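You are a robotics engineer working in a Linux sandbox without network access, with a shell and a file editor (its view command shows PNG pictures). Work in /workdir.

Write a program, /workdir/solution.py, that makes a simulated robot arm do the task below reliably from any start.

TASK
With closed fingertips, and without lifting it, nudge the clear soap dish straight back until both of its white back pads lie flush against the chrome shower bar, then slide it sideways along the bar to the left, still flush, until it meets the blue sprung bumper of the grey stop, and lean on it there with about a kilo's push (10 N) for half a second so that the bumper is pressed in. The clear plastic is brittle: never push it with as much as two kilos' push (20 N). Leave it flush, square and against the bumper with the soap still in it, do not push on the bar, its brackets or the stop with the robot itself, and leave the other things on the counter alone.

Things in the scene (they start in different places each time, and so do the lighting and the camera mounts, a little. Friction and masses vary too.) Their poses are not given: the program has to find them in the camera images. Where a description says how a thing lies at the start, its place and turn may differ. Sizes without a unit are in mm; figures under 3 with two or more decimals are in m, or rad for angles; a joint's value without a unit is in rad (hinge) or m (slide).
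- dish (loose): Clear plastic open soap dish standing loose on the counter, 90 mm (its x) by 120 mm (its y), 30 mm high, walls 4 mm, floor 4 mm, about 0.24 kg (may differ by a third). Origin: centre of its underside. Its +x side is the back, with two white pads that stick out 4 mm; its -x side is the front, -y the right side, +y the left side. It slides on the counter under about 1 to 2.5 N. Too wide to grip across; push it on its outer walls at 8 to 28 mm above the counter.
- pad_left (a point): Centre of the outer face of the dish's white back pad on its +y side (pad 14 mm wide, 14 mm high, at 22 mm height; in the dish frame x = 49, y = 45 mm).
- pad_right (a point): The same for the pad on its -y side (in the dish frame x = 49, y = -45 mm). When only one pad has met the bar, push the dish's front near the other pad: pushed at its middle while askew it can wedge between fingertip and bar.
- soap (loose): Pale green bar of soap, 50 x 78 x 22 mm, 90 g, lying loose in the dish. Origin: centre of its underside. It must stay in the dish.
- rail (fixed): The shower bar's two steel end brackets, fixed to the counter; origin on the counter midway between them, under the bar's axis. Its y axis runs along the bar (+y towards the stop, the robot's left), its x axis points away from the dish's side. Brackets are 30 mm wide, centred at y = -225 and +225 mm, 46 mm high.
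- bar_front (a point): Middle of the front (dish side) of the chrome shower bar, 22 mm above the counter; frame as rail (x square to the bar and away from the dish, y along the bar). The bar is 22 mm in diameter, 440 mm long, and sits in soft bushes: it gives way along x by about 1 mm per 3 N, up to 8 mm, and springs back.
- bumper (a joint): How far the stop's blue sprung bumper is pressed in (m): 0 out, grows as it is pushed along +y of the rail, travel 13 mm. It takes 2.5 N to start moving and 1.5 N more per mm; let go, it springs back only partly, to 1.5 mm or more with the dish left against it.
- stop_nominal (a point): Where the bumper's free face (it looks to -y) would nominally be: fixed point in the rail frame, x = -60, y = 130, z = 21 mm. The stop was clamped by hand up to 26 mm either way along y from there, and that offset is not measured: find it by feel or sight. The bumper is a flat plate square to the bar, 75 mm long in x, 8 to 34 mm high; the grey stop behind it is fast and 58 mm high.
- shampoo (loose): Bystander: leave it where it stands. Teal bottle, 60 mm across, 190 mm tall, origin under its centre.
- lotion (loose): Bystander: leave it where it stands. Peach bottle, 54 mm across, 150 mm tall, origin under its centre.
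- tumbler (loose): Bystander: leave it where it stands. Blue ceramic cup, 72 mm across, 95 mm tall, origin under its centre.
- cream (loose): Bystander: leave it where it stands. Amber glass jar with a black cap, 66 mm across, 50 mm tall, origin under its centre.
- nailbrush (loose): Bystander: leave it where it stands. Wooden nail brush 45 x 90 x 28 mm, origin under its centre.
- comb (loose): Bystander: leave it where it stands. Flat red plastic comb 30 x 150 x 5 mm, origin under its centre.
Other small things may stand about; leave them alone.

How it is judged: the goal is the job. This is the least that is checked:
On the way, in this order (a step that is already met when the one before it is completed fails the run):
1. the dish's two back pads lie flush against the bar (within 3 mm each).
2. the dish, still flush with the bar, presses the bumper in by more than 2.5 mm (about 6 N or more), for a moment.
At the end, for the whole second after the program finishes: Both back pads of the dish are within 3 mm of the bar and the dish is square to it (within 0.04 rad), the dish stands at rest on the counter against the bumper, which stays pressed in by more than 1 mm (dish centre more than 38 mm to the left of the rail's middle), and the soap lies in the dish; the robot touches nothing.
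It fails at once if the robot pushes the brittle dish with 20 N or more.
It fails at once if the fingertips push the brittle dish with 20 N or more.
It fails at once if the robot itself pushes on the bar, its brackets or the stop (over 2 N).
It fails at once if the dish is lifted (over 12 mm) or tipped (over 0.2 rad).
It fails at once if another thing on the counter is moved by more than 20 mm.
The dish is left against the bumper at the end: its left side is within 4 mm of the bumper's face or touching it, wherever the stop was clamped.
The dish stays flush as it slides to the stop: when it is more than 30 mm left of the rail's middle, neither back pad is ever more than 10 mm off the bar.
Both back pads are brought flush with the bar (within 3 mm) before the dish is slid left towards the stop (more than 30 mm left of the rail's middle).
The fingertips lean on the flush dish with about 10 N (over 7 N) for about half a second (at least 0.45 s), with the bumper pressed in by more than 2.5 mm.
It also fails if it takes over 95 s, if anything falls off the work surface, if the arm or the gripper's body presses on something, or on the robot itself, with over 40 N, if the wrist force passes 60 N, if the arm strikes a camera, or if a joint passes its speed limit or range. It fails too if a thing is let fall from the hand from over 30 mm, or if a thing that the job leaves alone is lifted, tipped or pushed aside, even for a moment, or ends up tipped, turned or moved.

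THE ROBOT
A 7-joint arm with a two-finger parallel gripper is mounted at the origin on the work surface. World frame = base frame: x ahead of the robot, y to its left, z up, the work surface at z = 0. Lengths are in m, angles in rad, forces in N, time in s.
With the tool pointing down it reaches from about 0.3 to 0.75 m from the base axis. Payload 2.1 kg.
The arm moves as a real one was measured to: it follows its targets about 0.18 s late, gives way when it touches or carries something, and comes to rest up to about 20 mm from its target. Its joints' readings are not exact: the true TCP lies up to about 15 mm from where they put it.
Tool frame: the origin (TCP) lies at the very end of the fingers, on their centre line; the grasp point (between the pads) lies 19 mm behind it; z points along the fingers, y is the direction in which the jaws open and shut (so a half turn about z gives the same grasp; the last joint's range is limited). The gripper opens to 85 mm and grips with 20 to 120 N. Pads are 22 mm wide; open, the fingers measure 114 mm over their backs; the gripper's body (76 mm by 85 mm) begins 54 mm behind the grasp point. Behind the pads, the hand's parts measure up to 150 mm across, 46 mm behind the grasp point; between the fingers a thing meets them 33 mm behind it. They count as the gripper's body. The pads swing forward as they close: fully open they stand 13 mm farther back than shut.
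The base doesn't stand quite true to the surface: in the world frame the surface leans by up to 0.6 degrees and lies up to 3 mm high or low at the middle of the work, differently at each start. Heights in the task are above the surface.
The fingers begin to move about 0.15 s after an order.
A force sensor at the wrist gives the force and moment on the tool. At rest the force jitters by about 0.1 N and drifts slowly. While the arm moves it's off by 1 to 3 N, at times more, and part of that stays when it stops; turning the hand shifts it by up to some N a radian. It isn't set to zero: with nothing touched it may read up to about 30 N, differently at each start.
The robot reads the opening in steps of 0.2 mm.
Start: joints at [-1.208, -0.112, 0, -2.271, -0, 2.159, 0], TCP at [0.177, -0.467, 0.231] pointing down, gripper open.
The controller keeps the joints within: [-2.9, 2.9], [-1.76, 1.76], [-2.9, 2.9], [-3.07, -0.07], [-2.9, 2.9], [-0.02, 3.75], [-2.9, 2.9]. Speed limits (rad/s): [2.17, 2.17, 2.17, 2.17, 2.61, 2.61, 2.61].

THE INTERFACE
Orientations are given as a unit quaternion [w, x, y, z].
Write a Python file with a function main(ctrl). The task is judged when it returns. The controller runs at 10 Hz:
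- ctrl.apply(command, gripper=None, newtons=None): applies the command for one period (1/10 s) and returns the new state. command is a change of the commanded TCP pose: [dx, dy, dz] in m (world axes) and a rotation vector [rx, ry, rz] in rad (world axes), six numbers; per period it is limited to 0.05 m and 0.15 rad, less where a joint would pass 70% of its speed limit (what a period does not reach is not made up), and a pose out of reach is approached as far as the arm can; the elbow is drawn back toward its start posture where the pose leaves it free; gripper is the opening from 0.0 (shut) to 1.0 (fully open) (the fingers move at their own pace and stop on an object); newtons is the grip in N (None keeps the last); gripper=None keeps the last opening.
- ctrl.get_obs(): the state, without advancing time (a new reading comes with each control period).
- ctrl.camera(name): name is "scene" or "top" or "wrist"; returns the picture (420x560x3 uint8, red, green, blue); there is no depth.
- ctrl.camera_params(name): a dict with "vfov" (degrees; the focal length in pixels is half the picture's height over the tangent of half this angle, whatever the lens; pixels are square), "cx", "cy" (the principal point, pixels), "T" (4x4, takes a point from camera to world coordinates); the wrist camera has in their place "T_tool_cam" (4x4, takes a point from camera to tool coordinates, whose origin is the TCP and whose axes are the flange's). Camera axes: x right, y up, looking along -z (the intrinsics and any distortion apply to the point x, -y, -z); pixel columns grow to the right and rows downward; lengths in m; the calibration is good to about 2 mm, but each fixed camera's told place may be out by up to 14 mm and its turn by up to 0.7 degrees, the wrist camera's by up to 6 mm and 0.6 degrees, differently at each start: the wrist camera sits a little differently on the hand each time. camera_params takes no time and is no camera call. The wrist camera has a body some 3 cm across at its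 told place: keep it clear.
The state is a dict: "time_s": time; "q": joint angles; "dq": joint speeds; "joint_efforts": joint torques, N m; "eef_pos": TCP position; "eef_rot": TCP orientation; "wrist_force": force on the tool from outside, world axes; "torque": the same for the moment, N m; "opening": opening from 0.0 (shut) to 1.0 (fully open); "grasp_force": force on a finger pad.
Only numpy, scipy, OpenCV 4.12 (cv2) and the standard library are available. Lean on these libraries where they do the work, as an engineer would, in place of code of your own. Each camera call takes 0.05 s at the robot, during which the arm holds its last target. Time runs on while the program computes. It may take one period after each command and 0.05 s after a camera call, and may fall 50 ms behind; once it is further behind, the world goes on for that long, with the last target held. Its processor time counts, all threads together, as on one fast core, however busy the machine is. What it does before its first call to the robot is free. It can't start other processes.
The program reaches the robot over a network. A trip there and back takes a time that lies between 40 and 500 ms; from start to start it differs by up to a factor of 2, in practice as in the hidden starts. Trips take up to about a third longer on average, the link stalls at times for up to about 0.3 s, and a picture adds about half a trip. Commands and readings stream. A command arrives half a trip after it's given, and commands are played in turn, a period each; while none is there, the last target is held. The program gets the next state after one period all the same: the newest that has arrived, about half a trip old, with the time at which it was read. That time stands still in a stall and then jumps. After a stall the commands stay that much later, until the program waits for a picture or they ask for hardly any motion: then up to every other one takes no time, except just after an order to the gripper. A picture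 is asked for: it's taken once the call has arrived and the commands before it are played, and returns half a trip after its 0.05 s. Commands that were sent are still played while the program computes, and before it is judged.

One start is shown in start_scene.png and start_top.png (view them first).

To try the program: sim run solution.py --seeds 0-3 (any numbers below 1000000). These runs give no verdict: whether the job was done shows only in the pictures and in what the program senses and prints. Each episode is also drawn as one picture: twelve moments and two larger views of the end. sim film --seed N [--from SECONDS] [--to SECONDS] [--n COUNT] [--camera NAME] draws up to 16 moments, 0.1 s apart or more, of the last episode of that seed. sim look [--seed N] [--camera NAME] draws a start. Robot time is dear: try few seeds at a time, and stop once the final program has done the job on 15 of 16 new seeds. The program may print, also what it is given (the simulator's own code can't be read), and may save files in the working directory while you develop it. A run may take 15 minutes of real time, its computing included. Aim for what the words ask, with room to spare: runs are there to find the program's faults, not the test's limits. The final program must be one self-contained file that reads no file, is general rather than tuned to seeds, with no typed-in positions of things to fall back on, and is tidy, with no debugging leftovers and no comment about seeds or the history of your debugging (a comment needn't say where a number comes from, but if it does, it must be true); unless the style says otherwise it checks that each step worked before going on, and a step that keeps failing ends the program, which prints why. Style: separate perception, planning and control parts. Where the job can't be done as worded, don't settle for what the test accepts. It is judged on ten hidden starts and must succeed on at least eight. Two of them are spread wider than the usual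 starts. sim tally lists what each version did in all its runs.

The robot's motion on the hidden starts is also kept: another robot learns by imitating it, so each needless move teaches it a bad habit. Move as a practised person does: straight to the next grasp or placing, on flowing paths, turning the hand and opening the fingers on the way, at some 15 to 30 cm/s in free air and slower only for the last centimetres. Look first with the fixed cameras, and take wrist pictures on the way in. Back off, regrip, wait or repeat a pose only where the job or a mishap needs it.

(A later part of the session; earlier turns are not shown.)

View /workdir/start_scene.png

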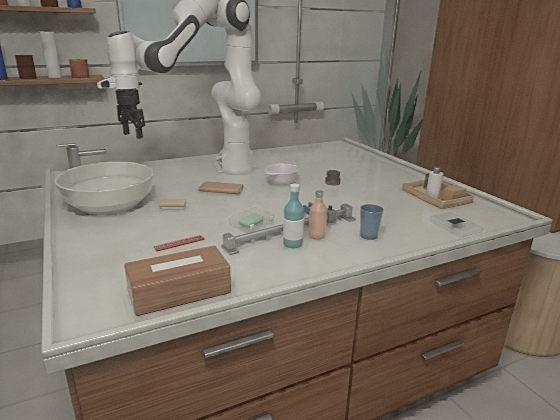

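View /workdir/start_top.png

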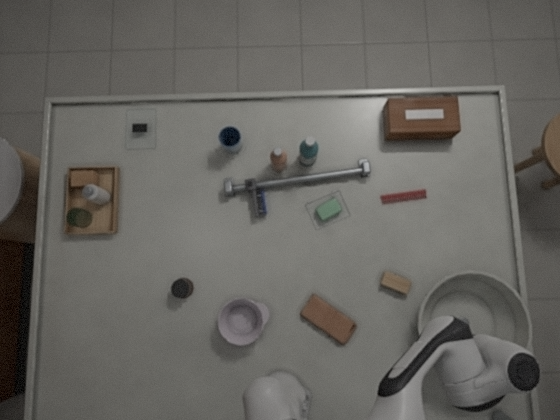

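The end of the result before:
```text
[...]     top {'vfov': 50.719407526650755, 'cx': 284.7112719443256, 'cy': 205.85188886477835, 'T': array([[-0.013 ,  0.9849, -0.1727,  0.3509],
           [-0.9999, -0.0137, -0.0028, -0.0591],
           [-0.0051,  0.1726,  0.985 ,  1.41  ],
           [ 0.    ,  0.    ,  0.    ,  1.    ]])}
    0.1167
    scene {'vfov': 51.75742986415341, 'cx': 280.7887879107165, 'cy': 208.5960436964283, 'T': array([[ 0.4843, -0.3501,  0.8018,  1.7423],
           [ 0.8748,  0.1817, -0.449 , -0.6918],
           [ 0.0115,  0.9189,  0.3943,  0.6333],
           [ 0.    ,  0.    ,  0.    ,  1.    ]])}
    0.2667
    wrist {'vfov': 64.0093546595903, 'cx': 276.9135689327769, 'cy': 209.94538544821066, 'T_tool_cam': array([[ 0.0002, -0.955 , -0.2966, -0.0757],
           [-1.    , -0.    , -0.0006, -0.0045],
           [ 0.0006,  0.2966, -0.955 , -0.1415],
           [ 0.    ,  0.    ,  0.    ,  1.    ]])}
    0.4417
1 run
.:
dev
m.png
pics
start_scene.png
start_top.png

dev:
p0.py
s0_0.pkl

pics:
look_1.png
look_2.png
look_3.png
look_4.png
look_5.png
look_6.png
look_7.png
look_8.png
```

```bash
cd /workdir; cat > dev/p1.py <<'E'
import numpy as np, cv2, pickle, os
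from scipy.spatial.transform import Rotation as Rot
def rot(o): return Rot.from_quat(o['eef_rot'],scalar_first=True)
def backproj(p,uv,z):
    f=210/np.tan(np.radians(p['vfov'])/2); T=p['T']
    d=T[:3,:3]@np.array([(uv[0]-p['cx'])/f,-(uv[1]-p['cy'])/f,-1]); return T[:3,3]+d*(z-T[2,3])/d[2]
def main(ctrl):
    np.set_printoptions(precision=4, suppress=True)
    D={'log':[],'pics':[],'par':{n:ctrl.camera_params(n) for n in ['top','scene','wrist']}}
    def pic(n,tag):
        o0=ctrl.get_obs(); im=ctrl.camera(n); D['pics'].append((n,tag,im,o0,ctrl.get_obs())); return im
    top=pic('top','start'); pic('scene','start'); pic('wrist','start')
    t=cv2.GaussianBlur(top,(0,0),1).astype(float)
    g=(t[...,1]-np.maximum(t[...,0],t[...,2]))/t.sum(2)
    g[:170]=0; g[290:]=0; g[:,:200]=0; g[:,420:]=0
    v,u=np.unravel_index(np.argmax(cv2.GaussianBlur(g,(0,0),4)),g.shape)
    s=backproj(D['par']['top'],(u,v),0.026); print(s)
    o=ctrl.get_obs(); st={'p':o['eef_pos'].copy(),'R':rot(o)}
    def step(p,R,g=0.0):
        o=ctrl.apply(np.r_[p-st['p'],(R*st['R'].inv()).as_rotvec()],gripper=g); st['p']=p;st['R']=R
        D['log'].append((p.copy(),R.as_quat(),o)); return o
    def move(p,R,T,hold=6):
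        p0,R0=st['p'],st['R']; n=int(T*10); rv=(R*R0.inv()).as_rotvec()
        for i in range(1,n+1):
            a=i/n; a=a**3*(10-15*a+6*a*a); step(p0+a*(p-p0),Rot.from_rotvec(a*rv)*R0)
        for i in range(hold): o=step(p,R)
        print(p,o['eef_pos']-p,(rot(o)*R.inv()).as_rotvec(),o['wrist_force'])
    Rd=Rot.from_matrix(np.array([[0,-1,0],[-1,0,0],[0,0,-1.]]))
    move(np.r_[s[0]-0.08,s[1],0.18],Rd,3); pic('wrist','a'); pic('top','a'); pic('scene','a')
    move(np.r_[s[0]-0.08,s[1],0.11],Rd,1); pic('wrist','b')
    move(np.r_[s[0]-0.085,s[1],0.05],Rd,1); pic('wrist','c'); pic('scene','c')
    move(np.r_[s[0]-0.085,s[1]-0.04,0.05],Rd,2); pic('wrist','d')
    move(np.r_[s[0]-0.085,s[1]-0.1,0.07],Rd,1);
    move(np.r_[s[0]-0.02,s[1]-0.1,0.07],Rd,2); pic('wrist','e')
    move(np.r_[s[0]-0.02,s[1]+0.04,0.08],Rd,4); pic('wrist','f')
    k=len([f for f in os.listdir('/workdir/dev') if f.startswith('s1_')])
    pickle.dump(D,open(f'/workdir/dev/s1_{k}.pkl','wb'))
E
sim run dev/p1.py --seeds 0-1; python3 -c "
import cv2,numpy as np,pickle
for k in range(2):
  D=pickle.load(open(f'dev/s1_{k}.pkl','rb'))
  im=[p[2][...,::-1] for p in D['pics'][3:]]
  cv2.imwrite(f'm{k}.png',np.vstack([np.hstack(im[i:i+3]) for i in (0,3,6)]))"
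```

View /workdir/m0.png

View /workdir/m1.png

```text
seed 0: ran (21.44 s)
  peaks (forces smoothed over 0.04 s; joint_speed as a share of its limit): {'wrist_N': 0.69, 'joint_speed': 0.29}
  printed:
    [ 0.5093 -0.1178  0.026 ]
    [ 0.4293 -0.1178  0.18  ] [-0.0086  0.0023 -0.0012] [0.0083 0.0055 0.0142] [  5.5165   7.3362 -13.0541]
    [ 0.4293 -0.1178  0.11  ] [-0.0026  0.0016 -0.0008] [0.0156 0.0103 0.0133] [  5.6714   7.3618 -13.1718]
    [ 0.4243 -0.1178  0.05  ] [-0.003   0.0009 -0.0009] [0.0124 0.0115 0.0129] [  5.7311   7.2559 -13.1039]
    [ 0.4243 -0.1578  0.05  ] [-0.0058  0.0061  0.0005] [ 0.0021  0.0046 -0.0174] [  5.7623   7.0486 -12.8779]
    [ 0.4243 -0.2178  0.07  ] [-0.0033  0.0035 -0.001 ] [-0.0097 -0.008  -0.0146] [  5.6307   7.3516 -12.8608]
    [ 0.4893 -0.2178  0.07  ] [-0.0057 -0.0018 -0.0016] [-0.0072 -0.0089  0.0193] [  5.0908   7.2745 -13.1125]
    [ 0.4893 -0.0778  0.08  ] [ 0.0043 -0.0011 -0.0072] [0.0083 0.0071 0.017 ] [  5.5025   7.2376 -12.9602]
seed 1: ran (21.57 s)
  peaks (forces smoothed over 0.04 s; joint_speed as a share of its limit): {'wrist_N': 0.79, 'joint_speed': 0.37}
  printed:
    [0.4656 0.0744 0.026 ]
    [0.3856 0.0744 0.18  ] [-0.0079 -0.003  -0.0011] [-0.0011  0.0067  0.0134] [ 0.1089 -7.5641 -3.5163]
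    [0.3856 0.0744 0.11  ] [-0.0033 -0.0006  0.0006] [0.007  0.0149 0.013 ] [ 0.2131 -8.0088 -3.3438]
    [0.3806 0.0744 0.05  ] [-0.0037 -0.0013 -0.0003] [0.0051 0.0171 0.0117] [ 0.5222 -7.8433 -3.2557]
    [0.3806 0.0344 0.05  ] [-0.0007  0.001  -0.0015] [ 0.0014  0.019  -0.0228] [ 0.723  -7.8584 -3.1311]
    [ 0.3806 -0.0256  0.07  ] [ 0.005   0.003  -0.0065] [ 0.0033  0.0011 -0.0203] [ 0.2245 -7.6011 -2.9918]
    [ 0.4456 -0.0256  0.07  ] [-0.0045  0.0012 -0.0012] [-0.0025 -0.0102 -0.0121] [ 0.1557 -7.5942 -3.4453]
    [0.4456 0.1144 0.08  ] [-0.0046 -0.0027 -0.0015] [ 0.0043 -0.008   0.0178] [ 0.225  -7.8805 -3.5847]
seed 0 drawn, picture: /workdir/pics/film_3_0.png
seed 1 drawn, picture: /workdir/pics/film_3_1.png
2 run
```

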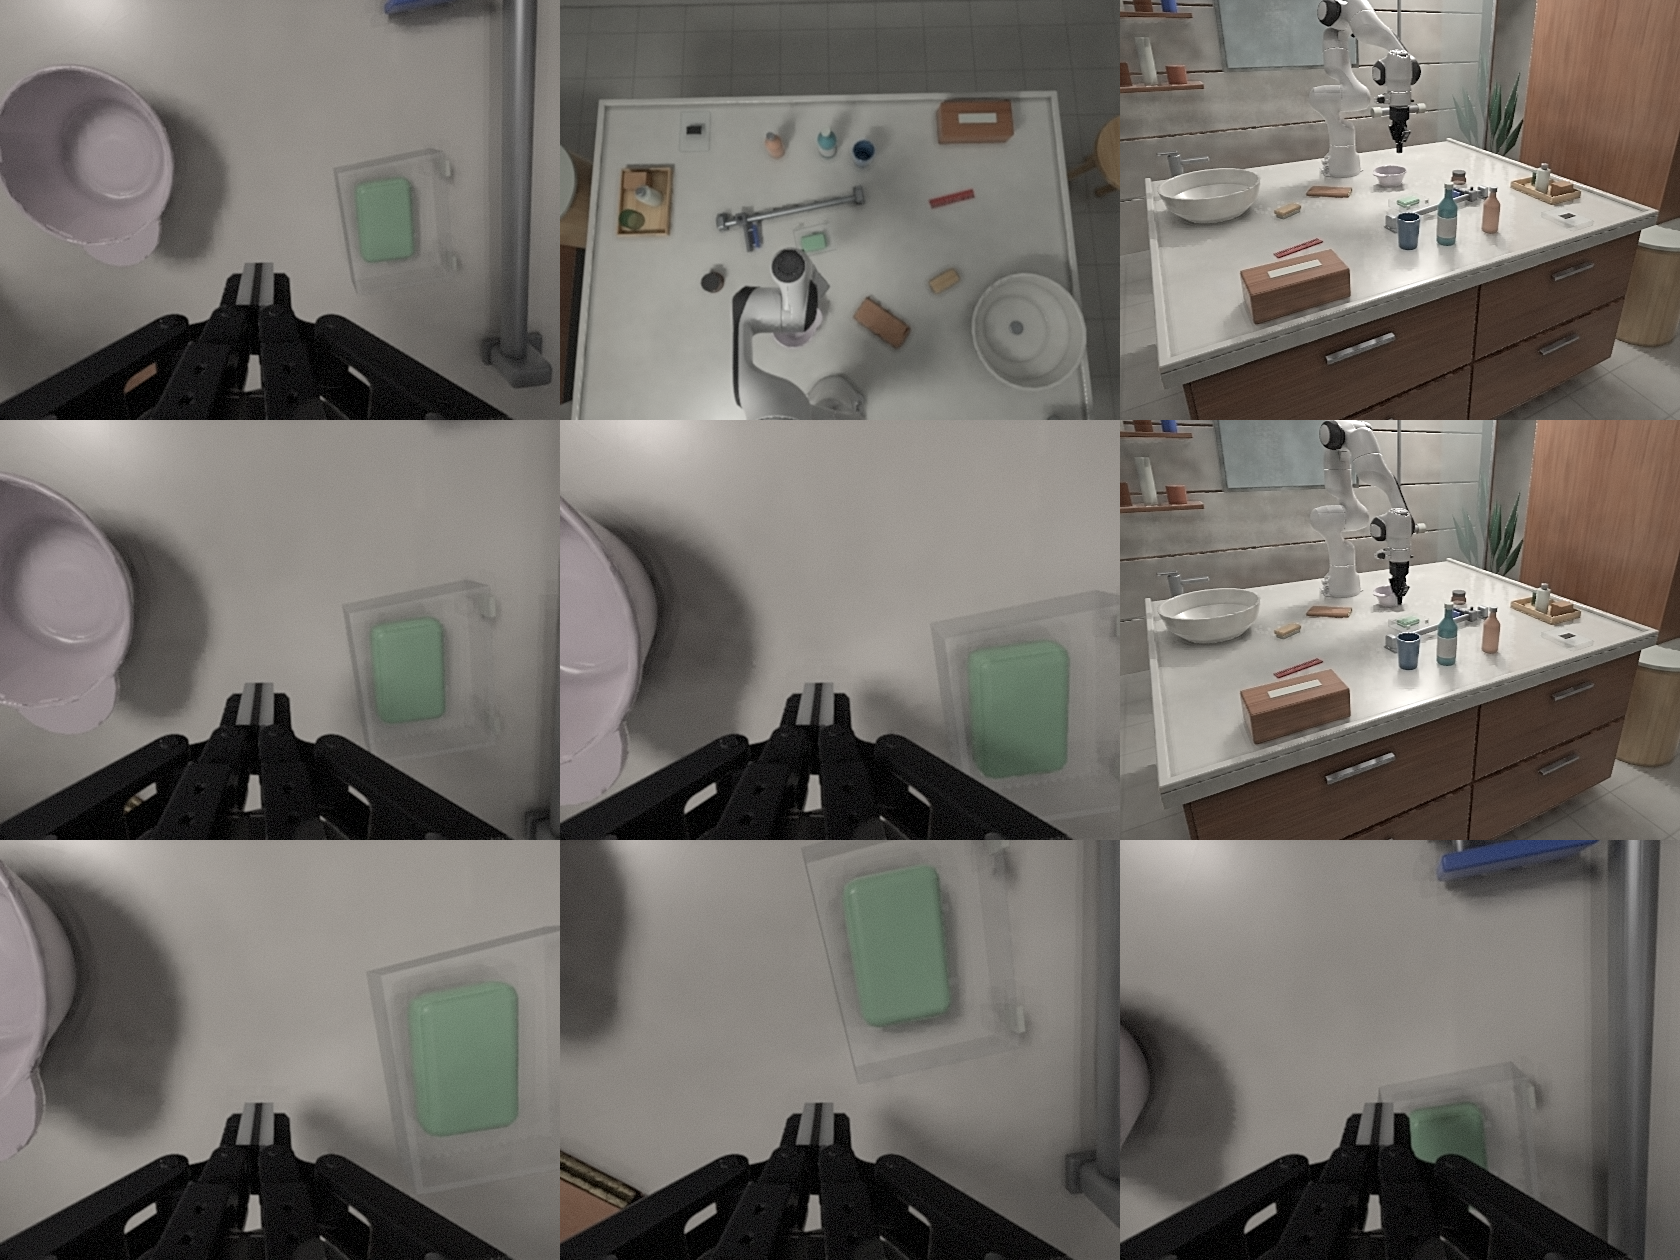

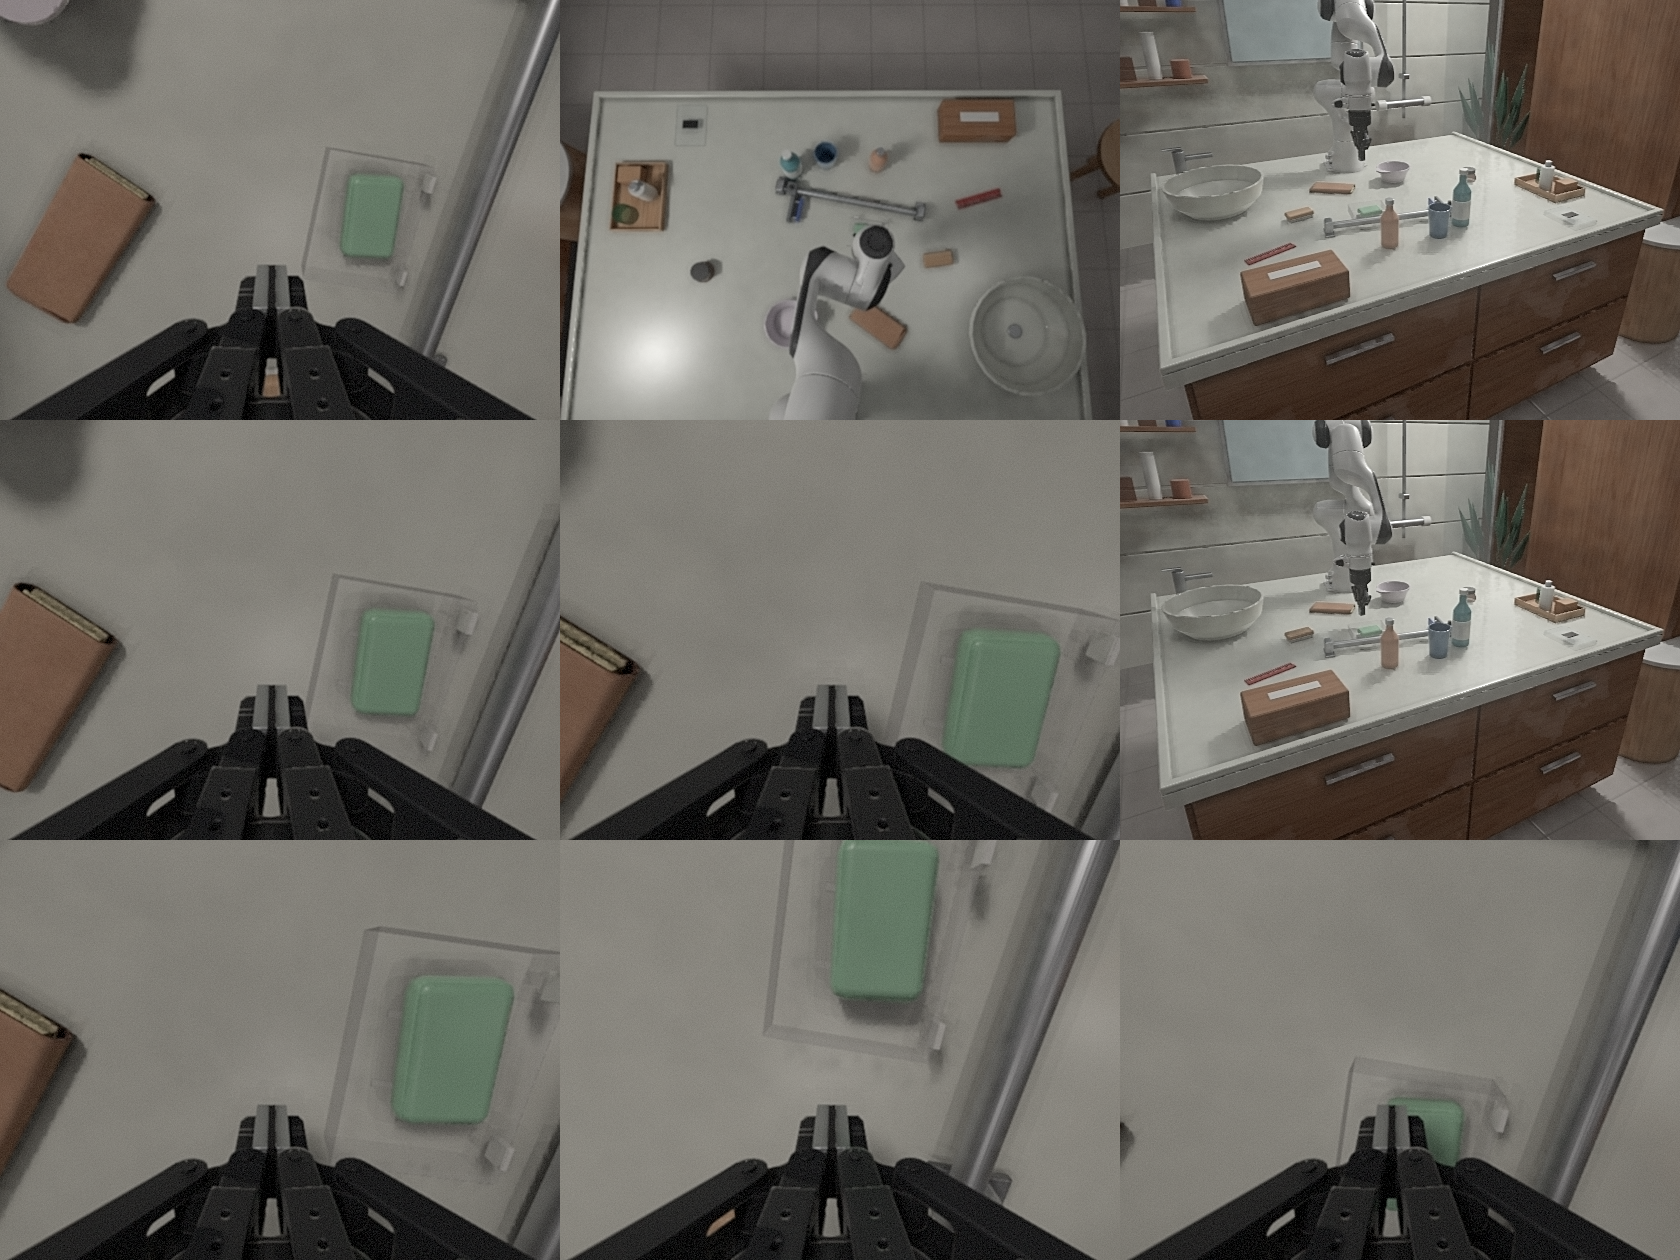

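```bash
cd /workdir; python3 -c "
import cv2,numpy as np,pickle
np.set_printoptions(precision=4,suppress=True,linewidth=200)
rows=[]
for k in range(2):
  D=pickle.load(open(f'dev/s1_{k}.pkl','rb'))
  print(D['par']['wrist'])
  r=[]
  for i,(x,y) in ((3,(290,110)),(6,(290,130))):
    im=D['pics'][i][2][y:y+220,x:x+270,::-1].astype(float)
    m=np.median(im); im=np.clip((im-m)*3+150,0,255).astype(np.uint8)
    r.append(cv2.resize(im,None,fx=3.3,fy=3.3,interpolation=cv2.INTER_CUBIC))
  rows.append(np.hstack(r))
  for p in D['pics']: print(p[0],p[1],p[3]['time_s'],p[4]['time_s'],p[4]['eef_pos'])
cv2.imwrite('m.png',np.vstack(rows))
for p,q,o in D['log']: print('%.2f'%o['time_s'],p*1000,(o['eef_pos']-p)*1000,o['wrist_force'].round(1),round(o['opening'],2))
"
```

View /workdir/m.png

```text
{'vfov': 64.0093546595903, 'cx': 276.9135689327769, 'cy': 209.94538544821066, 'T_tool_cam': array([[ 0.0002, -0.955 , -0.2966, -0.0757],
       [-1.    , -0.    , -0.0006, -0.0044],
       [ 0.0006,  0.2966, -0.955 , -0.1415],
       [ 0.    ,  0.    ,  0.    ,  1.    ]])}
top start 0.0 0.125 [ 0.177  -0.4663  0.2301]
scene start 0.125 0.2833 [ 0.177  -0.4663  0.2301]
wrist start 0.2833 0.45 [ 0.177  -0.4663  0.2301]
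wrist a 4.05 4.2417 [0.3778 0.0717 0.1791]
top a 4.2417 4.4083 [0.3778 0.072  0.1788]
scene a 4.4083 4.575 [0.3778 0.0719 0.1785]
wrist b 6.1667 6.3417 [0.3825 0.0737 0.111 ]
wrist c 7.95 8.1167 [0.3769 0.0731 0.0497]
scene c 8.1167 8.2833 [0.3769 0.0731 0.0497]
wrist d 10.8833 11.0583 [0.3799 0.0354 0.0485]
wrist e 15.25 15.4333 [ 0.441  -0.0244  0.0688]
wrist f 20.025 20.2333 [0.441  0.1117 0.0785]
{'vfov': 64.0093546595903, 'cx': 276.9135689327769, 'cy': 209.94538544821066, 'T_tool_cam': array([[ 0.0002, -0.955 , -0.2966, -0.0757],
       [-1.    , -0.    , -0.0006, -0.0045],
       [ 0.0006,  0.2966, -0.955 , -0.1415],
       [ 0.    ,  0.    ,  0.    ,  1.    ]])}
top start 0.0 0.1167 [ 0.177  -0.4663  0.2301]
scene start 0.1167 0.2667 [ 0.177  -0.4663  0.2301]
wrist start 0.2667 0.4417 [ 0.177  -0.4663  0.2301]
wrist a 4.0417 4.2083 [ 0.4208 -0.1153  0.1788]
top a 4.2083 4.35 [ 0.4208 -0.1152  0.1787]
scene a 4.35 4.5 [ 0.4208 -0.1153  0.1787]
wrist b 6.0833 6.2417 [ 0.4267 -0.1163  0.1092]
wrist c 7.85 7.9917 [ 0.4213 -0.117   0.0491]
scene c 7.9917 8.1417 [ 0.4213 -0.1171  0.0491]
wrist d 10.7417 10.95 [ 0.4185 -0.1519  0.0505]
wrist e 15.15 15.3083 [ 0.4837 -0.2196  0.0684]
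wrist f 19.9083 20.1167 [ 0.4937 -0.0788  0.0727]
0.54 [ 177.1    -466.1953  230.0787] [-0.096  -0.118   0.0256] [  4.    7.8 -12.9] 1.0
0.64 [ 177.686  -465.3859  229.9623] [-0.6765 -0.9372  0.1483] [  3.9   7.8 -12.7] 1.0
0.72 [ 179.1711 -463.3346  229.6675] [-2.176  -2.9858  0.4352] [  4.    7.7 -13. ] 0.92
0.84 [ 181.8599 -459.6207  229.1337] [-4.8898 -6.6152  0.8663] [  4.1   7.6 -12.9] 0.72
0.94 [ 185.9673 -453.9473  228.3182] [ -8.9982 -11.8041   1.2106] [  3.7   7.  -12.9] 0.54
1.04 [ 191.6261 -446.1311  227.1947] [-13.8059 -18.0338   1.0928] [  3.7   7.8 -12.4] 0.36
1.13 [ 198.8942 -436.092   225.7518] [-18.6553 -25.2447   0.6908] [  3.8   7.9 -13. ] 0.19
1.24 [ 207.7623 -423.843   223.9911] [-22.1782 -31.7831  -0.3964] [  3.1   7.7 -13.1] 0.01
1.34 [ 218.1611 -409.4796  221.9266] [-25.5417 -38.1647  -0.6685] [  3.4   7.5 -14. ] 0.0
1.44 [ 229.9693 -393.1695  219.5823] [-28.5466 -44.0919  -0.1694] [  3.8   6.5 -13.2] 0.0
1.54 [ 243.0204 -375.1426  216.9912] [-30.953  -49.1112   0.8111] [  3.6   8.1 -13. ] 0.0
1.64 [ 257.1108 -355.6803  214.1937] [-32.94   -53.1604   1.9169] [  4.5   7.4 -11.4] 0.0
1.74 [ 272.0067 -335.1052  211.2364] [-34.5335 -56.2395   2.8463] [  4.4   7.8 -12.7] 0.0
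1.84 [ 287.4522 -313.7712  208.1699] [-35.6406 -58.313    3.5336] [  4.4   7.5 -13.1] 0.0
1.95 [ 303.1761 -292.0524  205.0482] [-34.9559 -57.5667   3.773 ] [  5.8   7.5 -13.5] 0.0
2.04 [ 318.9001 -270.3337  201.9264] [-36.3819 -59.3195   4.2376] [  5.4   7.8 -13.2] 0.0
2.14 [ 334.3455 -248.9996  198.8599] [-36.091  -58.3524   4.3573] [  3.9   8.5 -12.7] 0.0
2.25 [ 349.2415 -228.4245  195.9026] [-34.0599 -54.5825   4.0889] [  5.2   7.6 -12.1] 0.0
2.35 [ 363.3318 -208.9622  193.1051] [-32.9628 -51.9212   3.9325] [  5.    7.7 -13.3] 0.0
2.44 [ 376.383  -190.9353  190.514 ] [-32.6249 -50.3193   3.8728] [  5.1   8.6 -14.1] 0.0
2.55 [ 388.1911 -174.6252  188.1697] [-29.9593 -44.628    3.781 ] [  5.2   7.6 -13.4] 0.0
2.64 [ 398.59   -160.2618  186.1052] [-29.4783 -41.6357   4.7124] [  5.3   7.7 -13.5] 0.0
2.74 [ 407.4581 -148.0128  184.3445] [-27.9161 -36.6059   5.914 ] [  5.8   8.7 -14.2] 0.0
2.84 [ 414.7262 -137.9737  182.9016] [-26.3635 -31.2282   6.2761] [  5.4   7.5 -12.9] 0.0
2.95 [ 420.3849 -130.1575  181.7781] [-24.0781 -24.3427   5.0032] [  5.9   7.9 -12.6] 0.0
3.05 [ 424.4924 -124.4841  180.9626] [-22.2551 -18.6014   3.0327] [  5.4   7.  -12.7] 0.0
3.14 [ 427.1812 -120.7702  180.4288] [-20.1589 -13.7966   1.5138] [  5.4   7.6 -13.2] 0.0
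3.24 [ 428.6662 -118.7189  180.134 ] [-16.877   -8.6263   0.4128] [  5.7   7.3 -13. ] 0.0
3.34 [ 429.2523 -117.9095  180.0176] [-13.5044  -3.9281  -0.3567] [  5.6   7.  -13.4] 0.0
3.45 [ 429.3411 -117.7868  180.    ] [-10.5791   0.2302  -0.9732] [  5.4   7.6 -12.9] 0.0
3.54 [ 429.3411 -117.7868  180.    ] [-9.1436  2.3006 -1.212 ] [  5.7   7.4 -13.6] 0.0
3.64 [ 429.3411 -117.7868  180.    ] [-8.5818  2.9    -1.261 ] [  5.4   7.1 -13.4] 0.0
3.74 [ 429.3411 -117.7868  180.    ] [-8.5426  2.6577 -1.2304] [  5.2   7.  -13.2] 0.0
3.85 [ 429.3411 -117.7868  180.    ] [-8.6416  2.3492 -1.2176] [  5.4   7.1 -13.1] 0.0
3.95 [ 429.3411 -117.7868  180.    ] [-8.657   2.2832 -1.1907] [  5.4   7.2 -13.2] 0.0
4.04 [ 429.3411 -117.7868  180.    ] [-8.6264  2.3453 -1.1702] [  5.5   7.3 -13.1] 0.0
4.59 [ 429.3411 -117.7868  179.4008] [-8.5995  2.4551 -0.7574] [  5.6   7.3 -13.3] 0.0
4.69 [ 429.3411 -117.7868  175.9456] [-8.5913  2.4283  2.6929] [  5.3   7.2 -13.1] 0.0
4.79 [ 429.3411 -117.7868  168.5844] [-8.4312  2.3471  9.9149] [  5.2   7.1 -13.1] 0.0
4.89 [ 429.3411 -117.7868  157.7792] [-7.6377  2.1989 19.618 ] [  5.5   7.3 -12.7] 0.0
4.99 [ 429.3411 -117.7868  145.    ] [-5.9798  1.9072 29.0455] [  6.    7.1 -12.3] 0.0
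5.09 [ 429.3411 -117.7868  132.2208] [-3.9128  1.4354 35.0318] [  5.3   7.4 -13. ] 0.0
5.19 [ 429.3411 -117.7868  121.4156] [-2.7189  0.9851 35.2242] [  5.3   6.1 -12.8] 0.0
5.29 [ 429.3411 -117.7868  114.0544] [-2.4732  0.6903 29.5211] [  6.    6.7 -13.2] 0.0
5.39 [ 429.3411 -117.7868  110.5992] [-2.6926  0.7022 19.8945] [  5.1   7.8 -13.9] 0.0
5.49 [ 429.3411 -117.7868  110.    ] [-2.9462  0.8799  9.6734] [  5.4   6.8 -13.1] 0.0
5.59 [ 429.3411 -117.7868  110.    ] [-2.9436  1.0978  2.6306] [  4.7   7.6 -13.4] 0.0
5.69 [ 429.3411 -117.7868  110.    ] [-2.9018  1.2153 -0.5385] [  5.6   7.1 -13.2] 0.0
5.79 [ 429.3411 -117.7868  110.    ] [-2.8766  1.2987 -0.9822] [  5.9   6.8 -12.5] 0.0
5.89 [ 429.3411 -117.7868  110.    ] [-2.6995  1.4343 -0.8883] [  5.4   7.1 -12.9] 0.0
5.99 [ 429.3411 -117.7868  110.    ] [-2.6407  1.5611 -0.8623] [  5.7   7.6 -13.2] 0.0
6.08 [ 429.3411 -117.7868  110.    ] [-2.6169  1.5823 -0.8231] [  5.7   7.4 -13.2] 0.0
6.33 [ 429.2983 -117.7868  109.4864] [-2.5532  1.5203 -0.2389] [  5.7   7.2 -13.1] 0.0
6.44 [ 429.0515 -117.7868  106.5248] [-2.2921  1.4736  2.7491] [  5.5   7.4 -13.1] 0.0
6.54 [ 428.5257 -117.7868  100.2152] [-1.7539  1.373   9.0717] [  5.5   7.3 -13.1] 0.0
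6.64 [ 427.7539 -117.7868   90.9536] [-0.7089  1.0944 18.0972] [  5.7   7.1 -12.4] 0.0
6.74 [ 426.8411 -117.7868   80.    ] [ 0.267   0.8434 26.5272] [  5.5   7.3 -12.1] 0.0
6.83 [ 425.9283 -117.7868   69.0464] [ 0.7077  0.6667 31.9685] [  5.7   7.  -12.1] 0.0
6.95 [ 425.1565 -117.7868   59.7848] [ 0.2361  0.5708 30.1429] [  5.2   7.3 -12.2] 0.0
7.04 [ 424.6307 -117.7868   53.4752] [-0.4018  0.5232 25.9832] [  5.5   7.  -12.5] 0.0
7.14 [ 424.3839 -117.7868   50.5136] [-1.3479  0.5293 17.6498] [  5.3   7.6 -12.2] 0.0
7.24 [ 424.3411 -117.7868   50.    ] [-2.1198  0.5606  8.7909] [  5.7   7.6 -14.1] 0.0
7.34 [ 424.3411 -117.7868   50.    ] [-2.6907  0.6614  2.4761] [  6.1   6.8 -13.4] 0.0
7.44 [ 424.3411 -117.7868   50.    ] [-3.1052  0.8001 -0.4739] [  5.3   7.4 -13.6] 0.0
7.54 [ 424.3411 -117.7868   50.    ] [-3.1207  0.838  -0.8731] [  6.    7.7 -12.8] 0.0
7.64 [ 424.3411 -117.7868   50.    ] [-2.9858  0.8796 -0.8441] [  5.8   7.4 -12.9] 0.0
7.74 [ 424.3411 -117.7868   50.    ] [-2.982   0.9281 -0.8719] [  5.7   7.4 -13. ] 0.0
7.85 [ 424.3411 -117.7868   50.    ] [-2.988   0.8631 -0.8871] [  5.7   7.3 -13.1] 0.0
8.25 [ 424.3411 -117.8331   50.    ] [-3.0557  0.751  -0.9338] [  5.8   7.2 -12.8] 0.0
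8.34 [ 424.3411 -118.1292   50.    ] [-3.0518  0.9984 -0.9194] [  5.6   7.4 -12.6] 0.0
8.44 [ 424.3411 -118.8512   50.    ] [-3.0937  1.607  -0.9322] [  5.4   7.4 -12.9] 0.0
8.54 [ 424.3411 -120.1036   50.    ] [-3.1335  2.6825 -0.9442] [  5.8   7.4 -12.9] 0.0
8.65 [ 424.3411 -121.9274   50.    ] [-3.2487  4.0392 -0.946 ] [  5.7   6.9 -13.2] 0.0
8.74 [ 424.3411 -124.31     50.    ] [-3.4214  5.6848 -0.9525] [  5.7   7.3 -12.8] 0.0
8.84 [ 424.3411 -127.1935   50.    ] [-3.7308  7.3188 -0.9513] [  5.5   7.4 -13.1] 0.0
8.94 [ 424.3411 -130.4844   50.    ] [-4.1782  8.8632 -0.9521] [  5.3   7.  -13.1] 0.0
9.04 [ 424.3411 -134.0617   50.    ] [-4.6965 10.2776 -0.9216] [  5.3   7.1 -12.7] 0.0
9.14 [ 424.3411 -137.7868   50.    ] [-5.331  11.5266 -0.9044] [  5.8   7.4 -12.6] 0.0
9.24 [ 424.3411 -141.5118   50.    ] [-5.9884 12.6561 -0.8854] [  5.6   7.3 -13.2] 0.0
9.34 [ 424.3411 -145.0892   50.    ] [-6.6349 13.4593 -0.7873] [  6.    7.5 -13.2] 0.0
9.44 [ 424.3411 -148.38     50.    ] [-6.8694 13.7112 -0.4213] [  5.3   7.5 -12.4] 0.0
9.54 [ 424.3411 -151.2636   50.    ] [-6.8117 13.3592  0.1688] [  5.8   7.2 -13.5] 0.0
9.64 [ 424.3411 -153.6461   50.    ] [-6.6281 12.695   0.7347] [  6.3   6.5 -12.8] 0.0
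9.74 [ 424.3411 -155.47     50.    ] [-6.4682 12.24    0.9888] [  5.4   7.2 -13. ] 0.0
9.84 [ 424.3411 -156.7223   50.    ] [-6.2906 11.4289  1.0361] [  5.7   7.2 -12.6] 0.0
9.94 [ 424.3411 -157.4444   50.    ] [-6.1546 10.1596  0.9395] [  5.6   7.4 -13.2] 0.0
10.04 [ 424.3411 -157.7404   50.    ] [-5.9858  8.761   0.8233] [  5.3   7.4 -13.1] 0.0
10.14 [ 424.3411 -157.7868   50.    ] [-5.8691  7.5917  0.6776] [  5.6   7.6 -13.1] 0.0
10.24 [ 424.3411 -157.7868   50.    ] [-5.7454  6.8202  0.5968] [  5.6   7.3 -12.8] 0.0
10.34 [ 424.3411 -157.7868   50.    ] [-5.7005  6.4638  0.5367] [  5.7   7.1 -13.1] 0.0
10.44 [ 424.3411 -157.7868   50.    ] [-5.689   6.3201  0.5203] [  5.6   7.4 -12.8] 0.0
10.54 [ 424.3411 -157.7868   50.    ] [-5.7109  6.2633  0.5189] [  5.8   7.3 -13. ] 0.0
10.64 [ 424.3411 -157.7868   50.    ] [-5.7377  6.172   0.5127] [  5.5   7.  -13.1] 0.0
10.74 [ 424.3411 -157.7868   50.    ] [-5.7537  6.0872  0.5187] [  5.8   7.  -12.9] 0.0
11.05 [ 424.3411 -158.3004   50.1712] [-5.8849  6.3175  0.3308] [  5.7   7.3 -12.9] 0.0
11.14 [ 424.3411 -161.262    51.1584] [-5.8785  9.2515 -0.6448] [  5.3   7.1 -12.9] 0.0
11.25 [ 424.3411 -167.5716   53.2616] [-5.8119 15.1778 -2.632 ] [  5.6   7.4 -13.1] 0.0
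11.35 [ 424.3411 -176.8332   56.3488] [-5.4875 22.8156 -5.241 ] [  5.2   7.6 -13.2] 0.0
11.45 [ 424.3411 -187.7868   60.    ] [-4.6544 29.5834 -7.6169] [  5.5   7.5 -13.9] 0.0
11.55 [ 424.3411 -198.7404   63.6512] [-3.5351 32.7995 -9.0373] [  5.6   7.8 -13.2] 0.0
11.65 [ 424.3411 -208.002    66.7384] [-3.2918 31.4697 -9.1589] [  6.    7.4 -12.3] 0.0
11.76 [ 424.3411 -214.3116   68.8416] [-3.5453 25.0512 -7.3471] [  5.7   6.5 -12.5] 0.0
11.85 [ 424.3411 -217.2732   69.8288] [-3.7565 18.2273 -5.1218] [  5.2   6.2 -12.4] 0.0
11.95 [ 424.3411 -217.7868   70.    ] [-3.7829 10.3546 -2.4308] [  6.6   6.2 -13.3] 0.0
12.05 [ 424.3411 -217.7868   70.    ] [-3.5945  5.2903 -0.7384] [  5.4   6.8 -13.3] 0.0
12.15 [ 424.3411 -217.7868   70.    ] [-3.2145  3.4769 -0.2063] [  5.9   6.9 -12.9] 0.0
12.26 [ 424.3411 -217.7868   70.    ] [-3.0392  3.3714 -0.4705] [  5.8   7.5 -13. ] 0.0
12.35 [ 424.3411 -217.7868   70.    ] [-3.2038  3.4108 -0.7976] [  5.8   7.6 -13.1] 0.0
12.45 [ 424.3411 -217.7868   70.    ] [-3.3202  3.4826 -1.023 ] [  5.3   7.2 -12.9] 0.0
12.55 [ 424.3411 -217.7868   70.    ] [-3.3114  3.4687 -1.0313] [  5.6   7.4 -12.9] 0.0
12.66 [ 424.4164 -217.7868   70.    ] [-3.3817  3.4828 -1.0398] [  5.9   7.5 -12.6] 0.0
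12.75 [ 424.8975 -217.7868   70.    ] [-3.8682  3.4613 -1.0287] [  5.4   7.2 -12.9] 0.0
12.86 [ 426.0709 -217.7868   70.    ] [-4.9952  3.4326 -1.0005] [  5.5   7.4 -13.2] 0.0
12.94 [ 428.1059 -217.7868   70.    ] [-6.8639  3.3712 -0.9364] [  5.5   7.3 -13. ] 0.0
13.05 [ 431.0696 -217.7868   70.    ] [-9.2461  3.062  -0.7885] [  5.6   7.1 -12.9] 0.0
13.15 [ 434.9413 -217.7868   70.    ] [-12.0749   2.5417  -0.6175] [  5.8   7.1 -13.1] 0.0
13.25 [ 439.6271 -217.7868   70.    ] [-14.8834   1.9859  -0.4005] [  5.3   7.2 -13.1] 0.0
13.36 [ 444.9747 -217.7868   70.    ] [-17.0322   1.609   -0.1657] [  5.6   7.2 -13.1] 0.0
13.45 [ 450.7879 -217.7868   70.    ] [-19.2969   1.3772  -0.0056] [  5.1   7.8 -12.3] 0.0
13.55 [ 456.8411 -217.7868   70.    ] [-20.7725   1.0786   0.1052] [  5.3   7.6 -13. ] 0.0
13.65 [ 462.8944 -217.7868   70.    ] [-21.6466   0.658    0.1799] [  5.    7.3 -13.3] 0.0
13.76 [ 468.7075 -217.7868   70.    ] [-21.4275   0.0883   0.1834] [  5.5   7.2 -13. ] 0.0
13.85 [ 474.0551 -217.7868   70.    ] [-21.4898  -0.3895   0.1417] [  5.1   7.3 -12.7] 0.0
13.95 [ 478.7409 -217.7868   70.    ] [-20.417   -0.8242   0.0083] [  4.5   7.2 -12.7] 0.0
14.05 [ 482.6126 -217.7868   70.    ] [-18.6695  -1.0637  -0.1475] [  5.1   7.7 -13. ] 0.0
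14.15 [ 485.5763 -217.7868   70.    ] [-16.4913  -1.1897  -0.3667] [  5.4   8.1 -13. ] 0.0
14.25 [ 487.6113 -217.7868   70.    ] [-13.9783  -1.2588  -0.5796] [  5.7   7.2 -13. ] 0.0
14.35 [ 488.7847 -217.7868   70.    ] [-11.4392  -1.2971  -0.851 ] [  5.7   7.2 -13. ] 0.0
14.45 [ 489.2658 -217.7868   70.    ] [-9.1172 -1.3741 -1.0825] [  5.4   7.2 -13.1] 0.0
14.55 [ 489.3411 -217.7868   70.    ] [-7.2809 -1.4957 -1.2886] [  5.5   7.3 -13. ] 0.0
14.65 [ 489.3411 -217.7868   70.    ] [-6.2177 -1.6627 -1.4577] [  5.4   7.1 -13.1] 0.0
14.76 [ 489.3411 -217.7868   70.    ] [-5.7475 -1.808  -1.5487] [  5.5   7.2 -13.2] 0.0
14.86 [ 489.3411 -217.7868   70.    ] [-5.6602 -1.838  -1.5854] [  5.3   7.2 -13.1] 0.0
14.96 [ 489.3411 -217.7868   70.    ] [-5.6646 -1.8583 -1.5592] [  5.4   7.5 -13.1] 0.0
15.05 [ 489.3411 -217.7868   70.    ] [-5.6728 -1.8415 -1.5796] [  5.5   7.2 -12.9] 0.0
15.15 [ 489.3411 -217.7868   70.    ] [-5.6639 -1.8376 -1.582 ] [  5.1   7.3 -13.1] 0.0
15.42 [ 489.3411 -217.7657   70.0015] [-5.6439 -1.888  -1.5554] [  5.    7.2 -13.1] 0.0
15.51 [ 489.3411 -217.6246   70.0116] [-5.6458 -2.0129 -1.5764] [  5.4   7.2 -13.2] 0.0
15.61 [ 489.3411 -217.2606   70.0376] [-5.6693 -2.3667 -1.6251] [  5.2   7.1 -13.2] 0.0
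15.71 [ 489.3411 -216.5884   70.0856] [-5.6318 -3.002  -1.6485] [  5.5   7.4 -12.9] 0.0
15.81 [ 489.3411 -215.5395   70.1605] [-5.5618 -3.8631 -1.7296] [  5.4   7.  -13.1] 0.0
15.91 [ 489.3411 -214.0611   70.2661] [-5.4164 -4.9614 -1.8461] [  5.3   7.6 -13.2] 0.0
16.02 [ 489.3411 -212.1153   70.4051] [-5.118  -6.1336 -1.9986] [  5.2   7.2 -13. ] 0.0
16.11 [ 489.3411 -209.678    70.5792] [-4.7154 -7.6096 -2.1785] [  5.4   7.1 -13. ] 0.0
16.21 [ 489.3411 -206.7376   70.7892] [-4.1426 -9.0773 -2.4191] [  5.4   6.8 -13.2] 0.0
16.31 [ 489.3411 -203.2946   71.0352] [ -3.3595 -10.5541  -2.6849] [  5.3   6.6 -12.9] 0.0
16.40 [ 489.3411 -199.3602   71.3162] [ -2.5441 -12.2998  -3.0259] [  4.8   6.7 -12.9] 0.0
16.51 [ 489.3411 -194.9556   71.6308] [ -1.3313 -13.6404  -3.3607] [  5.6   7.5 -12.9] 0.0
16.61 [ 489.3411 -190.1106   71.9769] [ -0.1196 -15.2903  -3.7531] [  5.6   7.4 -13.2] 0.0
16.72 [ 489.3411 -184.8631   72.3517] [  1.1351 -17.2683  -4.1476] [  5.3   7.8 -12.9] 0.0
16.82 [ 489.3411 -179.2577   72.7521] [  2.3064 -19.4288  -4.6489] [  5.7   7.2 -12.7] 0.0
16.92 [ 489.3411 -173.3452   73.1744] [  3.3879 -20.951   -5.4905] [  5.6   6.9 -13.2] 0.0
17.01 [ 489.3411 -167.1809   73.6147] [  4.0891 -22.2682  -6.6797] [  5.7   6.5 -12.7] 0.0
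17.11 [ 489.3411 -160.8245   74.0687] [  4.6684 -22.7945  -8.1205] [  5.5   7.4 -12. ] 0.0
17.21 [ 489.3411 -154.3383   74.532 ] [  5.1079 -23.0907  -9.2767] [  5.7   7.  -13.5] 0.0
17.31 [ 489.3411 -147.7868   75.    ] [  5.3636 -23.2551  -9.8143] [  4.7   7.1 -13.2] 0.0
17.42 [ 489.3411 -141.2352   75.468 ] [  5.4899 -22.711   -9.7491] [  5.2   7.2 -13.9] 0.0
17.51 [ 489.3411 -134.749    75.9313] [  5.5225 -23.0744  -9.5301] [  5.6   7.2 -13.7] 0.0
17.61 [ 489.3411 -128.3926   76.3853] [  5.444  -22.6129  -9.2641] [  5.5   8.  -13.2] 0.0
17.71 [ 489.3411 -122.2284   76.8256] [  5.3539 -22.0018  -9.0298] [  4.6   7.2 -13. ] 0.0
17.81 [ 489.3411 -116.3158   77.2479] [  5.1965 -21.2208  -8.92  ] [  5.5   7.1 -12.9] 0.0
17.91 [ 489.3411 -110.7105   77.6483] [  5.0721 -20.2945  -8.8047] [  5.6   7.7 -13.3] 0.0
18.01 [ 489.3411 -105.463    78.0231] [  4.9627 -19.265   -8.7124] [  5.2   7.5 -13.1] 0.0
18.10 [ 489.3411 -100.618    78.3692] [  4.8549 -18.564   -8.6623] [  5.1   7.  -13. ] 0.0
18.21 [489.3411 -96.2133  78.6838] [  4.7601 -16.7861  -8.4968] [  4.7   7.  -13.4] 0.0
18.32 [489.3411 -92.279   78.9648] [  4.6647 -15.0261  -8.3294] [  5.6   7.1 -12.9] 0.0
18.42 [489.3411 -88.836   79.2108] [  4.603  -13.6511  -8.1734] [  5.1   7.4 -12.7] 0.0
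18.50 [489.3411 -85.8956  79.4208] [  4.5404 -12.9306  -8.1011] [  5.2   7.  -13. ] 0.0
18.61 [489.3411 -83.4582  79.5949] [  4.4528 -11.1083  -7.9495] [  5.2   7.6 -13.1] 0.0
18.71 [489.3411 -81.5124  79.7339] [ 4.3798 -9.6873 -7.813 ] [  5.6   7.5 -12.8] 0.0
18.81 [489.3411 -80.0341  79.8395] [ 4.3157 -8.3237 -7.6884] [  5.8   7.9 -12.7] 0.0
18.92 [489.3411 -78.9852  79.9144] [ 4.2404 -6.8102 -7.5855] [  5.8   7.3 -13. ] 0.0
19.02 [489.3411 -78.3129  79.9624] [ 4.2246 -5.5833 -7.4792] [  5.5   6.8 -13.2] 0.0
19.12 [489.3411 -77.9489  79.9884] [ 4.1968 -4.4689 -7.3788] [  5.5   7.3 -12.6] 0.0
19.21 [489.3411 -77.8078  79.9985] [ 4.1583 -3.5713 -7.3477] [  5.3   7.4 -13. ] 0.0
19.31 [489.3411 -77.7868  80.    ] [ 4.1523 -2.7941 -7.29  ] [  5.3   7.3 -13.2] 0.0
19.42 [489.3411 -77.7868  80.    ] [ 4.1844 -2.2554 -7.2324] [  5.4   7.1 -13. ] 0.0
19.51 [489.3411 -77.7868  80.    ] [ 4.2022 -1.9501 -7.2185] [  5.5   7.1 -13. ] 0.0
19.61 [489.3411 -77.7868  80.    ] [ 4.1949 -1.7475 -7.2369] [  5.6   7.5 -13.2] 0.0
19.71 [489.3411 -77.7868  80.    ] [ 4.2217 -1.5629 -7.2501] [  5.4   7.4 -12.7] 0.0
19.80 [489.3411 -77.7868  80.    ] [ 4.2699 -1.365  -7.2257] [  5.6   7.7 -12.9] 0.0
19.91 [489.3411 -77.7868  80.    ] [ 4.3011 -1.1168 -7.2357] [  5.5   7.2 -13. ] 0.0
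```

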